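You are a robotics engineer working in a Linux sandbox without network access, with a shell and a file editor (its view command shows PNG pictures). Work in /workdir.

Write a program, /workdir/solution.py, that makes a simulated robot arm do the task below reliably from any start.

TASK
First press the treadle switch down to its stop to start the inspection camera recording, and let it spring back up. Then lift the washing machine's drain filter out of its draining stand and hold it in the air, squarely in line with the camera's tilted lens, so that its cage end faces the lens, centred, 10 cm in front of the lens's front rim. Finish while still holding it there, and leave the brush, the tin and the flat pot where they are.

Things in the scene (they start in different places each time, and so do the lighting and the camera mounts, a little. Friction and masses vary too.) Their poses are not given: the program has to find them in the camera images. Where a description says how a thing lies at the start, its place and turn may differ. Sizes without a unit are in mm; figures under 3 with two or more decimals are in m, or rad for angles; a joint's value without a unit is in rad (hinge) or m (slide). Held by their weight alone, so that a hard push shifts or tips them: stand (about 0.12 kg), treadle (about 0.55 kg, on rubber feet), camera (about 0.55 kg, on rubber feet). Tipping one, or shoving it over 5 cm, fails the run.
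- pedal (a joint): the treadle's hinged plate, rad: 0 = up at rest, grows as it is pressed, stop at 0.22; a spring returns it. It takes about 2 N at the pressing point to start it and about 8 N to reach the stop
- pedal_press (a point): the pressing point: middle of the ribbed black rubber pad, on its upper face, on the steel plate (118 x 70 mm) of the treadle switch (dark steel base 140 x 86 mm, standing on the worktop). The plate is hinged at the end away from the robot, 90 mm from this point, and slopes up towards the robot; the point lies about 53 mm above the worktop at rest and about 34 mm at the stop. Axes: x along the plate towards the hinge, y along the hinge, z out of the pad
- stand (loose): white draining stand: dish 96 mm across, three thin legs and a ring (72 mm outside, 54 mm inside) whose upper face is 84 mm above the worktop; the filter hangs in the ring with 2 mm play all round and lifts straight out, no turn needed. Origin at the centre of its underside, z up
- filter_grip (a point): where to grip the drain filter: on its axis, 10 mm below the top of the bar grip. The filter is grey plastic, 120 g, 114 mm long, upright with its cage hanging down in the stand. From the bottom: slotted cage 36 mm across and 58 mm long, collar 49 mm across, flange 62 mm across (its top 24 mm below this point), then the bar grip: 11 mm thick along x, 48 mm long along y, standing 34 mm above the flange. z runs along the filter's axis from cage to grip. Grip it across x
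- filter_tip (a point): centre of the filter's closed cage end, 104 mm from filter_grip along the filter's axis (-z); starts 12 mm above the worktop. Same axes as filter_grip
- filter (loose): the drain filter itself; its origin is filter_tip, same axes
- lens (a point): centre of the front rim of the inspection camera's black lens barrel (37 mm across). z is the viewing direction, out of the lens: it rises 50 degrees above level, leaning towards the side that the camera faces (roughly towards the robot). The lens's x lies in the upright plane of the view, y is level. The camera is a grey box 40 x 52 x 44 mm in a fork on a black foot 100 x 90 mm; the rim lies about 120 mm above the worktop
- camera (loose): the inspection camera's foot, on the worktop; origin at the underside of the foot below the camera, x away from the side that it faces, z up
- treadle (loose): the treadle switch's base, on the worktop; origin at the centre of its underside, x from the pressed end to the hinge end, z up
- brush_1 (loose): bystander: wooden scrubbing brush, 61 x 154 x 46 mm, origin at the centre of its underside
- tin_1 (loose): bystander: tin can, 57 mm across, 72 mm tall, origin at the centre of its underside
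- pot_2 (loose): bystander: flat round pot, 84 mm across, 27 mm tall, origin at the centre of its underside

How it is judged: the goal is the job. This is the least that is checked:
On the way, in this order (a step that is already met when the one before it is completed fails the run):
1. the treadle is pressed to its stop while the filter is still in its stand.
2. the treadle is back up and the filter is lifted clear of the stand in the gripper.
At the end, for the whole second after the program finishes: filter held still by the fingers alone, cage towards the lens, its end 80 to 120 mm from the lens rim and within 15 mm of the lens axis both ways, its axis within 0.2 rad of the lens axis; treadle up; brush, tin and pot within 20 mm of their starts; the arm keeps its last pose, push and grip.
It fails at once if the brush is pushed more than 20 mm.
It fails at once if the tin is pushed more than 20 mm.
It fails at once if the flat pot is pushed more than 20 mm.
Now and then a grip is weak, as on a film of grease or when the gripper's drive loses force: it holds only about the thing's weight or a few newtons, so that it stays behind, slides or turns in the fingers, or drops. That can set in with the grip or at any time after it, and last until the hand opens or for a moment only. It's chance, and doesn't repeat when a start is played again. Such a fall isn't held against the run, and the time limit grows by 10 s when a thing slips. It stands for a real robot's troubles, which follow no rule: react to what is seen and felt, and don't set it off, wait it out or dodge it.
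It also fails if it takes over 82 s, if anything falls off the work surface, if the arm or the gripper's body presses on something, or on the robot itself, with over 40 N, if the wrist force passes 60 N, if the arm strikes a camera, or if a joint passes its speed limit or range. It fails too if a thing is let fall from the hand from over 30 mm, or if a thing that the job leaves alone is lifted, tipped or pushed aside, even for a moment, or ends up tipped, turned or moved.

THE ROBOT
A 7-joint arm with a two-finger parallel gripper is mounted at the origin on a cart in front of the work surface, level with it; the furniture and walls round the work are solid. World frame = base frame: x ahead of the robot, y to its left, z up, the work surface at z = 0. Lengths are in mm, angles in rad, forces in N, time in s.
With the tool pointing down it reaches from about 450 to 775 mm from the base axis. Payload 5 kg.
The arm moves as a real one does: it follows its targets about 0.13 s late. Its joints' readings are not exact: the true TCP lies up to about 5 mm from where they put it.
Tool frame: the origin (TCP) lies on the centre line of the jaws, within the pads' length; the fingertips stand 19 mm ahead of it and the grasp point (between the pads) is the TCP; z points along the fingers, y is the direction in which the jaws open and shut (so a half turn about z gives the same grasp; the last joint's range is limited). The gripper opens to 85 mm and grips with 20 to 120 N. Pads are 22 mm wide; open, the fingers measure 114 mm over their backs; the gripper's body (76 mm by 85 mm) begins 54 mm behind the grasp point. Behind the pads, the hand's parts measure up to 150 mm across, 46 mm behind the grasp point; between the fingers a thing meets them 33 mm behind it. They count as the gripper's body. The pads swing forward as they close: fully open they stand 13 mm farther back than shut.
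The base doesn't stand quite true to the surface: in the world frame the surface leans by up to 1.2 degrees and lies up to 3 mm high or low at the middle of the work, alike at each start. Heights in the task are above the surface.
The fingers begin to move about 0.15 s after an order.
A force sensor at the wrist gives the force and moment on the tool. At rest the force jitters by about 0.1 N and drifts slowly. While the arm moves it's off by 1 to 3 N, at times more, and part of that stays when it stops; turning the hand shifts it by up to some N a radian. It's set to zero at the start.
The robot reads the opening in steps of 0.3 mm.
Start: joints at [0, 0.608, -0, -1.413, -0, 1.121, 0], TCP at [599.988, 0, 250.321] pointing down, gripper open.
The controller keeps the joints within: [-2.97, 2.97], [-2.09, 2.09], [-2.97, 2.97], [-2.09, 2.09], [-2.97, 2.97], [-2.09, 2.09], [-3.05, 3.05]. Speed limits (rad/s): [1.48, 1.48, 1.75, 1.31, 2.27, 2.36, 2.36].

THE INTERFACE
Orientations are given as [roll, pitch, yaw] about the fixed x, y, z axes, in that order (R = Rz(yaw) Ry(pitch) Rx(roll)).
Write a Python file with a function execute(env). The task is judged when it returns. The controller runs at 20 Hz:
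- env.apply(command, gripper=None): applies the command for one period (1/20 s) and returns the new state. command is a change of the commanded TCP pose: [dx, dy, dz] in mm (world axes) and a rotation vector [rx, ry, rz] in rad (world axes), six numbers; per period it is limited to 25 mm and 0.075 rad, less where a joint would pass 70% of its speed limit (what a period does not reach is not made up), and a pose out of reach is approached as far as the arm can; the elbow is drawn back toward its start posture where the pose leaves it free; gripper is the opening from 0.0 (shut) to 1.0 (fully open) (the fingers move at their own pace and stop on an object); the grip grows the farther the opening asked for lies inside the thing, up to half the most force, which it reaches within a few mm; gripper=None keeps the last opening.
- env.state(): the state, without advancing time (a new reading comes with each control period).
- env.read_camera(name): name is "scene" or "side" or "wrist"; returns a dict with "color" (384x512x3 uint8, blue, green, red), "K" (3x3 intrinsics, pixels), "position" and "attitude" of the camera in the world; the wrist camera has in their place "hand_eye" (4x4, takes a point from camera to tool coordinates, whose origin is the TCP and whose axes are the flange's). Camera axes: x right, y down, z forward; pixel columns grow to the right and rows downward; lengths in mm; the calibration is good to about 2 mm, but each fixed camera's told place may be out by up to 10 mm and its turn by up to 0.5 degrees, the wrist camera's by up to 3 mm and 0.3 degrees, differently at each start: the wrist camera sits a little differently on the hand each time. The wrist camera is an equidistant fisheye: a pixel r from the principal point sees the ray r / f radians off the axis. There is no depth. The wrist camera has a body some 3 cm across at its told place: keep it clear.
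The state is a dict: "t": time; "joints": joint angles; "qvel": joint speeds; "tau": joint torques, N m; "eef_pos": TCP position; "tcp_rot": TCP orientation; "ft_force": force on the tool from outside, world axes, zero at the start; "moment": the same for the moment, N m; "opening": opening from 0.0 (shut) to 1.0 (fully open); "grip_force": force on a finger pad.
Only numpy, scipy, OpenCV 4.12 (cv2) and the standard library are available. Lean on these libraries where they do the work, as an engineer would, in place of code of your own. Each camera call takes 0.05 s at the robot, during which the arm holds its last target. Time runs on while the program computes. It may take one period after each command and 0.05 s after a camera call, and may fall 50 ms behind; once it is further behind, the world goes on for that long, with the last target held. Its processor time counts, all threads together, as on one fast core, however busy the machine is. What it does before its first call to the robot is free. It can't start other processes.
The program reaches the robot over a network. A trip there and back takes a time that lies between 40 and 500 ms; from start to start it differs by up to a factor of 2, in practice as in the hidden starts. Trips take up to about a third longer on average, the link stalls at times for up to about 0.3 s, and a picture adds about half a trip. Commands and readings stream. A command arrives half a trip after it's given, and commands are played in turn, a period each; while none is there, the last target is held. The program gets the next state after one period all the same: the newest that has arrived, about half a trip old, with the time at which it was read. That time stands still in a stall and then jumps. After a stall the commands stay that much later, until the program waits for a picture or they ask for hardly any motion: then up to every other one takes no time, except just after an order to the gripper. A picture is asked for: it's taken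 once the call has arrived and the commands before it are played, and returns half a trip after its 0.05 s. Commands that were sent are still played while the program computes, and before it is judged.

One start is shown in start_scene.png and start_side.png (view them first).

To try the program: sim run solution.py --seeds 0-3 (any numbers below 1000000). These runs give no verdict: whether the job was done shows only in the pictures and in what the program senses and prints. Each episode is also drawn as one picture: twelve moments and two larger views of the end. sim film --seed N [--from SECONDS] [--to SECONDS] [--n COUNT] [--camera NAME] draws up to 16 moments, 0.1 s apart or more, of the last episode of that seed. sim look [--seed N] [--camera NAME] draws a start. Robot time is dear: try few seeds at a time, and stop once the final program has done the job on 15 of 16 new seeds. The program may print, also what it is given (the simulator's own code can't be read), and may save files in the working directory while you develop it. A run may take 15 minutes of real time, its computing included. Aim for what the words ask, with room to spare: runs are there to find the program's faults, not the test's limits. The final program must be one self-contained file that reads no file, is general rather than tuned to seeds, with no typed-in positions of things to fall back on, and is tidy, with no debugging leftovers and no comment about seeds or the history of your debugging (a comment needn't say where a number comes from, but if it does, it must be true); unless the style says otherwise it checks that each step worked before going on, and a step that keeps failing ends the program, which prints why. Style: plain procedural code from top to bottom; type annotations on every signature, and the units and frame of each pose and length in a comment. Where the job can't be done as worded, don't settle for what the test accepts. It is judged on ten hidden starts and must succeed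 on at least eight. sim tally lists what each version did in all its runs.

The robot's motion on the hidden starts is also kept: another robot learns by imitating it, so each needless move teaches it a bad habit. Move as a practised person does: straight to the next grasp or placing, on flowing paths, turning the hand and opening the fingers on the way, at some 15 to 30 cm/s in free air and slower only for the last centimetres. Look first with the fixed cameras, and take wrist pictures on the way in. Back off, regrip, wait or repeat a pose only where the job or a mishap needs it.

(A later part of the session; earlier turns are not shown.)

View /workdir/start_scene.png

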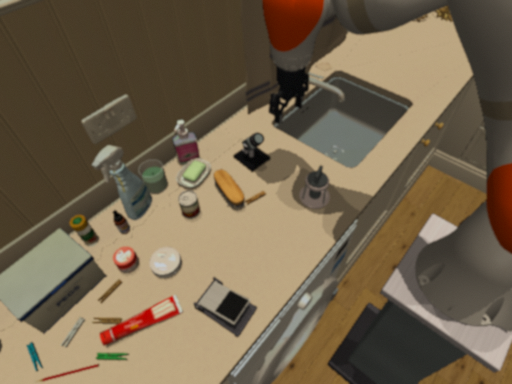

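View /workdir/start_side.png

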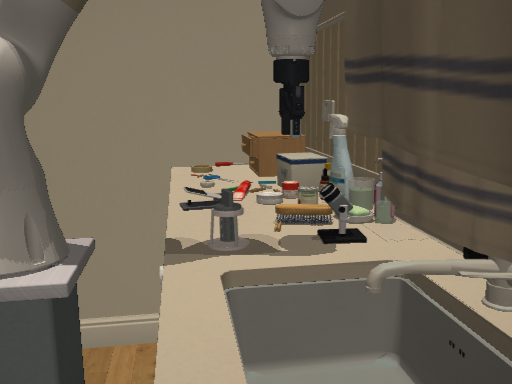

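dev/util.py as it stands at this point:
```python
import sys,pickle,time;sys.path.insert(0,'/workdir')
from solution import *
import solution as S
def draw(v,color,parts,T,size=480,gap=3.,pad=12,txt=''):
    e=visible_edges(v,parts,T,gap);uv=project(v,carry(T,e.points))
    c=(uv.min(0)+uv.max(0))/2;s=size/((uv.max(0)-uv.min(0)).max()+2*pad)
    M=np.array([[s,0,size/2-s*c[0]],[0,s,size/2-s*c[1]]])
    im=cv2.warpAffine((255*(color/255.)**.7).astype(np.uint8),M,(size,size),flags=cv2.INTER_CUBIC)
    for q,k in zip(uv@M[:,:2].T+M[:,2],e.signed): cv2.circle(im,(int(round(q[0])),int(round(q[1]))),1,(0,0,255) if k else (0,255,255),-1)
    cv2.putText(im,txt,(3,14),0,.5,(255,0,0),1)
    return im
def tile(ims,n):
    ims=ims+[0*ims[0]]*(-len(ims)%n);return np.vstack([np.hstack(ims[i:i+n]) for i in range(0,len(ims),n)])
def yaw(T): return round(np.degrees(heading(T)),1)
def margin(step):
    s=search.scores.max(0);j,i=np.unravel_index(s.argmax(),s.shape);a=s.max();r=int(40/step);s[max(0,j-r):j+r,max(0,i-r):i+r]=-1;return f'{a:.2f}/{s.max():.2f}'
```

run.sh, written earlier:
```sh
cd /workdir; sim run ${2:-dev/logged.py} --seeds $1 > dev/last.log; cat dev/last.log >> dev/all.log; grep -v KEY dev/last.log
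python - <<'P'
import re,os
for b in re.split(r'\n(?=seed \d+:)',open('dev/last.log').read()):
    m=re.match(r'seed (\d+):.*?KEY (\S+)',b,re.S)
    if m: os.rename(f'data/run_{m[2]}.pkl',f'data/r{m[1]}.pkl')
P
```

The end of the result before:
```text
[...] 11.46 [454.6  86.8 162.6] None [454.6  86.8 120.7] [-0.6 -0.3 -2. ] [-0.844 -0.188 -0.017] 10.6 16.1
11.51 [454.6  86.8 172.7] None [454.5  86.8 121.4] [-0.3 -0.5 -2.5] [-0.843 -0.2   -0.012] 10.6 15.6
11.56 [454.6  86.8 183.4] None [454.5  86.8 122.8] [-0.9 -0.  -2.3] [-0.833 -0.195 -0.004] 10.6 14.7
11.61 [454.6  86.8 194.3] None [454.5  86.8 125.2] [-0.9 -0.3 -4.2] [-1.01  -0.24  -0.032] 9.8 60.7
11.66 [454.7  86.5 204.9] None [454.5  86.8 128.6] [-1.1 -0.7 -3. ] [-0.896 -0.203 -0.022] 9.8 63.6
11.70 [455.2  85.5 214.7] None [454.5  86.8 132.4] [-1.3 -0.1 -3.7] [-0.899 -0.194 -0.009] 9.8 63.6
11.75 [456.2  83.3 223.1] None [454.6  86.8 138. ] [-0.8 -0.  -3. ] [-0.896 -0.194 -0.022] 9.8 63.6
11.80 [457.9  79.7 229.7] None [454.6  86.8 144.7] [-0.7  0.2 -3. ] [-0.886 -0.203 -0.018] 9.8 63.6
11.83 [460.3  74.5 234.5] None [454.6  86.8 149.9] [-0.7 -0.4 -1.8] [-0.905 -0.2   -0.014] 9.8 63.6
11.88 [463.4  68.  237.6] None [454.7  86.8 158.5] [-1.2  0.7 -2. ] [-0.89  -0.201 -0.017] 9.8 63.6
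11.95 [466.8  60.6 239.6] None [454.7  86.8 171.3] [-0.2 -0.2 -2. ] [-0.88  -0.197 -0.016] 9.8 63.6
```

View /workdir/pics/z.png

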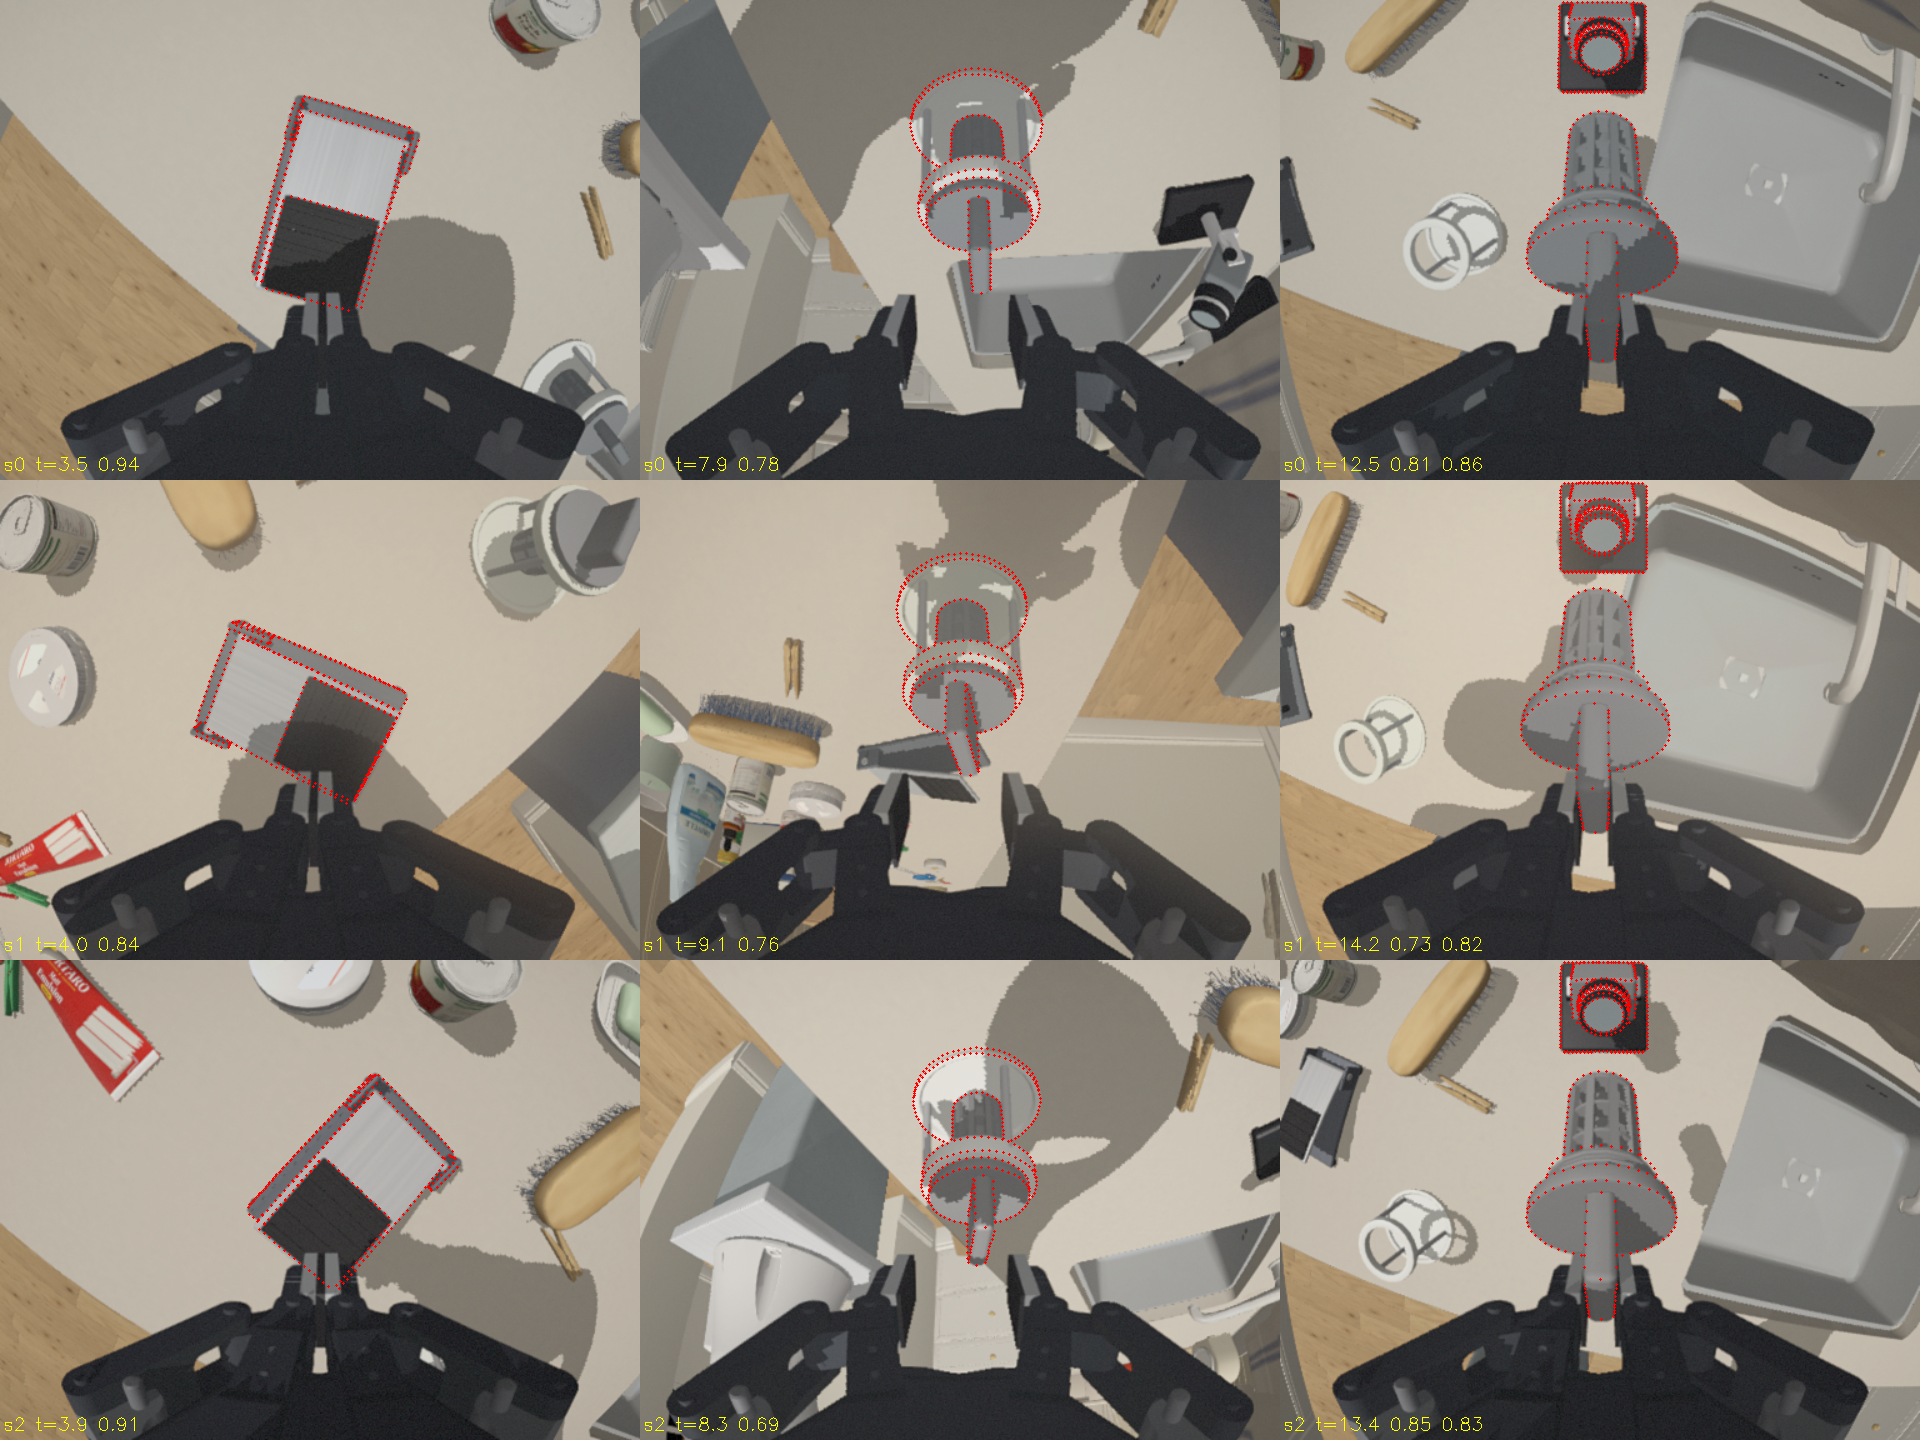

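```bash
cd /workdir; cat > dev/grip.py <<'E'
from util import *
for s in sys.argv[1:]:
    log,shots,fits=pickle.load(open(f'data/r{s}.pkl','rb'))
    on=False;last=None;out=[]
    for c,g,st in log:
        if st['grip_force']>5 and .08<st['opening']<.2: on=True
        if on:
            key=(round(st['grip_force']/8),round(st['opening']*85/2))
            if key!=last: out.append(f"{st['t']:.2f}:z{st['eef_pos'][2]:.0f} {st['opening']*85:.1f}mm {st['grip_force']:.0f}N")
            last=key
    print(s,' | '.join(out))
E
bash dev/run.sh 3-12 | grep -v drawn; python dev/grip.py 0 1 2 3 4 5 6 7 8 9 10 11 12
```

```text
seed 3: ran (16.07 s, 0.47 s of it while the program computed)
  peaks (forces smoothed over 0.04 s; joint_speed as a share of its limit): {'wrist_N': 23.77, 'joint_speed': 0.42}
  printed:
    treadle 3.3333 0.8923253720695432 [-2.9  -1.23  1.06  0.   -0.01  0.03]
    press 5.4083 71.68807886564255 73.46409971618816 52.43814987300244 51.793143059082325 [-4.62639798  1.7420612  15.12602323]
    stand 9.1083 0.845744680851064 [-2.7   4.97  0.86  0.01 -0.   -0.1 ]
    grip 10.8833 59.88300025463104 10.050702576112412
    show 14.5417 0.69 0.87 [ 1.52  0.3  -1.12  0.    0.02  0.  ] cam [ 0.89  0.11 -1.35  0.    0.    0.  ] hand [ 0.47  0.4  -0.35  0.    0.02 -0.  ] 59.46712553501129 10.050702576112412
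seed 4: ran (14.63 s, 0.53 s of it while the program computed)
  peaks (forces smoothed over 0.04 s; joint_speed as a share of its limit): {'wrist_N': 23.8, 'joint_speed': 0.7}
  printed:
    treadle 3.0833 0.9110579373209216 [ 3.36  3.4  -2.98  0.01 -0.01  0.01]
    press 5.1667 71.6864403815394 69.44534635057528 52.45962646438376 51.788049252737665 [-2.41848627  2.53171897 14.9539694 ]
    stand 8.05 0.8482758620689657 [ 1.93  3.59 -0.79  0.01 -0.01  0.02]
    grip 9.8917 60.1058703660965 10.050702576112412
    show 13.1333 0.68 0.85 [ 1.39  0.47  0.28  0.    0.02 -0.  ] cam [ 0.83  0.   -0.73 -0.    0.01 -0.  ] hand [ 0.64  0.04  0.41  0.    0.02 -0.  ] 59.81117784976959 10.050702576112412
seed 5: ran (15.77 s, 0.46 s of it while the program computed)
  peaks (forces smoothed over 0.04 s; joint_speed as a share of its limit): {'wrist_N': 24.55, 'joint_speed': 0.7}
  printed:
    treadle 3.0583 0.8431296173477528 [-4.21  5.03 -2.5   0.   -0.01  0.  ]
    press 5.0167 71.8400996412376 69.89903976327207 52.589060638001236 51.948070455679044 [-3.2115877   2.07632091 18.08908558]
    stand 8.35 0.8177150192554556 [-3.61  5.77 -1.42  0.01 -0.01 -0.02]
    grip 10.15 59.738134145736694 10.050702576112412
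    show 14.3167 0.74 0.8 [-0.62  3.63 -0.74 -0.    0.02 -0.  ] cam [ 0.59 -0.27  0.14 -0.    0.   -0.01] hand [ 1.11  0.9  -0.91 -0.    0.02  0.  ] 59.40645754337311 10.050702576112412
seed 6: ran (14.87 s, 0.48 s of it while the program computed)
  peaks (forces smoothed over 0.04 s; joint_speed as a share of its limit): {'wrist_N': 18.9, 'joint_speed': 0.54}
  printed:
    treadle 4.1167 0.9310347843176325 [-8.97  0.15  1.96  0.01 -0.02  0.01]
    press 6.2917 72.88296168763787 74.29798360540086 53.47926713739325 52.98556725443228 [-5.33376079  2.72554767 14.12710719]
    stand 8.6167 0.8936170212765958 [-8.7   2.95  1.15  0.01 -0.01 -0.11]
    grip 10.4167 60.28066277503967 10.050702576112412
    show 13.325 0.82 0.87 [ 0.25 -0.46 -0.34  0.01  0.02  0.  ] cam [ 0.55 -0.04 -0.39  0.01  0.    0.  ] hand [ 0.81  0.83 -0.32  0.    0.02 -0.  ] 59.833300709724426 10.050702576112412
seed 7: ran (15.72 s, 0.53 s of it while the program computed)
  peaks (forces smoothed over 0.04 s; joint_speed as a share of its limit): {'wrist_N': 27.8, 'joint_speed': 0.68}
  printed:
    treadle 3.75 0.8302121632587036 [ 9.32 -0.73 -0.11  0.01 -0.01  0.03]
    press 5.7667 72.37525217349719 72.12760584830592 53.45185492822312 52.48292972604247 [-3.65222402 -1.39711201 16.22487139]
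    stand 8.3583 0.9048251438689685 [ 8.01  1.36  3.62  0.   -0.01  0.05]
    grip 10.1917 60.221264362335205 10.050702576112412
    show 14.225 0.19 0.85 [-40.17 -18.11 -10.13  -0.09   0.23   0.03] cam [ 1.02 -1.4  -0.76 -0.01  0.01 -0.  ] hand [ 44.07   0.34 -11.27   0.     0.23  -0.  ] 0.0 0.0
seed 8: ran (15.09 s, 0.54 s of it while the program computed)
  peaks (forces smoothed over 0.04 s; joint_speed as a share of its limit): {'wrist_N': 25.29, 'joint_speed': 0.34}
  printed:
    treadle 4.1333 0.9381228085120659 [-12.33   7.29   2.36   0.01  -0.02   0.02]
    press 6.1333 73.44486118412921 74.64521625192769 54.49818183880174 53.55592566971052 [-4.69967422 -1.03025519 14.85553144]
    stand 8.4833 0.8938371569950518 [-9.12  8.31  0.71  0.01 -0.01  0.01]
    grip 10.2833 61.2731659412384 10.050702576112412
    show 13.6083 0.83 0.87 [ 0.51 -1.7  -0.18  0.01  0.02  0.  ] cam [ 0.8  -0.26 -0.58  0.01  0.   -0.  ] hand [ 1.16 -0.5  -0.19 -0.    0.02  0.  ] 60.95886468887329 10.050702576112412
seed 9: ran (14.17 s, 0.52 s of it while the program computed)
  peaks (forces smoothed over 0.04 s; joint_speed as a share of its limit): {'wrist_N': 18.77, 'joint_speed': 0.57}
  printed:
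    treadle 3.0833 0.8430213726653764 [ 5.25 -6.61 -0.13 -0.   -0.01  0.03]
    press 5.175 72.10122347048012 72.14746534849604 52.41431629191427 51.911199822185026 [-5.15442561 -1.06283135 13.25483638]
    stand 7.575 0.8804780876494024 [ 5.51  0.93  2.84 -0.   -0.01  0.12]
    grip 9.3583 60.147621631622314 10.050702576112412
    show 12.7083 0.21 0.84 [-53.19   7.26 -48.47   0.08   0.76   0.01] cam [ 0.96 -0.75 -0.38 -0.    0.    0.  ] hand [ 56.41   1.26 -47.66   0.     0.76  -0.  ] 0.0 0.0
seed 10: ran (17.52 s, 0.51 s of it while the program computed)
  peaks (forces smoothed over 0.04 s; joint_speed as a share of its limit): {'wrist_N': 19.03, 'joint_speed': 0.35}
  printed:
    treadle 4.25 0.9220901370236146 [-5.55 -0.51  0.52  0.01 -0.01  0.02]
    press 8.0833 74.77836748232832 72.86932625457547 54.466442525017364 53.71179920968498 [-4.2893607  -0.32133199 12.0571014 ]
    stand 10.6167 0.8833474218089605 [-0.51 -4.17 -0.76  0.01 -0.01  0.02]
    grip 12.7417 60.34610152244568 10.050702576112412
    show 15.9833 0.84 0.85 [ 0.14 -1.56 -0.54  0.01  0.02 -0.  ] cam [ 1.4   0.33 -0.29  0.    0.   -0.  ] hand [ 1.39 -1.84 -0.53 -0.    0.02  0.  ] 59.771708250045776 10.050702576112412
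seed 11: ran (13.57 s, 0.47 s of it while the program computed)
  peaks (forces smoothed over 0.04 s; joint_speed as a share of its limit): {'wrist_N': 26.38, 'joint_speed': 0.34}
  printed:
    treadle 3.3833 0.8460365620650879 [ 5.21  3.58 -1.5  -0.   -0.01 -0.01]
    press 5.3833 72.5556728970318 70.82382395242709 53.58901620046213 52.66056136625494 [-4.18797822  2.58855507 16.69249542]
    stand 7.6583 0.8197351559162752 [ 6.72  3.29 -0.94  0.01 -0.01 -0.02]
    grip 9.35 60.31976938247681 10.050702576112412
    show 12.1167 0.82 0.84 [ 0.81  1.42 -1.95 -0.    0.02  0.  ] cam [ 2.24 -0.05 -1.62 -0.    0.    0.  ] hand [ 1.61  1.29 -0.5  -0.    0.02  0.  ] 59.604084491729736 10.050702576112412
seed 12: ran (14.24 s, 0.52 s of it while the program computed)
  peaks (forces smoothed over 0.04 s; joint_speed as a share of its limit): {'wrist_N': 37.4, 'joint_speed': 0.7}
  printed:
    treadle 3.1833 0.9494956608416595 [ 1.    3.42  1.58  0.01 -0.02  0.03]
    press 5.1417 71.01853148715261 73.85571500003105 52.41727878249878 51.15199493699248 [-6.97684236  0.86032508 17.48345395]
    stand 7.8667 0.8454916175804259 [ 0.75  8.99  1.77  0.01 -0.01 -0.18]
    grip 9.5833 60.098140239715576 10.050702576112412
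    show 12.7667 0.75 0.87 [ 2.57  2.78 -0.99 -0.    0.03  0.01] cam [ 1.46 -0.77 -0.61  0.    0.01  0.  ] hand [ 1.74 -0.15 -1.14 -0.    0.    0.  ] 59.66898322105408 10.050702576112412
10 run
0 9.63:z120 10.1mm 60N | 10.01:z121 10.1mm 60N
1 10.96:z120 10.1mm 61N | 11.21:z120 10.3mm 30N | 11.26:z120 10.6mm 18N | 11.61:z125 9.8mm 61N
2 10.19:z121 10.3mm 31N | 10.26:z121 9.8mm 61N
3 10.88:z121 10.1mm 60N
4 9.84:z119 10.3mm 36N | 9.89:z119 10.1mm 60N | 10.28:z119 10.1mm 60N
5 10.15:z119 10.1mm 60N
6 10.42:z121 10.1mm 60N | 10.91:z121 10.1mm 60N
7 10.19:z124 10.1mm 60N | 10.45:z123 10.6mm 18N | 10.50:z123 10.6mm 11N | 11.04:z151 7.4mm 0N | 11.09:z160 0.6mm 0N
8 10.28:z121 10.1mm 61N
9 9.36:z123 10.1mm 60N | 9.57:z123 10.6mm 26N | 9.59:z123 10.6mm 11N | 9.64:z123 10.9mm 4N | 10.19:z158 2.1mm 0N | 10.22:z164 0.3mm 0N
10 12.74:z119 10.1mm 60N | 13.34:z120 10.1mm 60N
11 9.35:z119 10.1mm 60N | 9.64:z119 10.1mm 60N
12 9.58:z121 10.1mm 60N | 9.93:z122 10.1mm 60N
```

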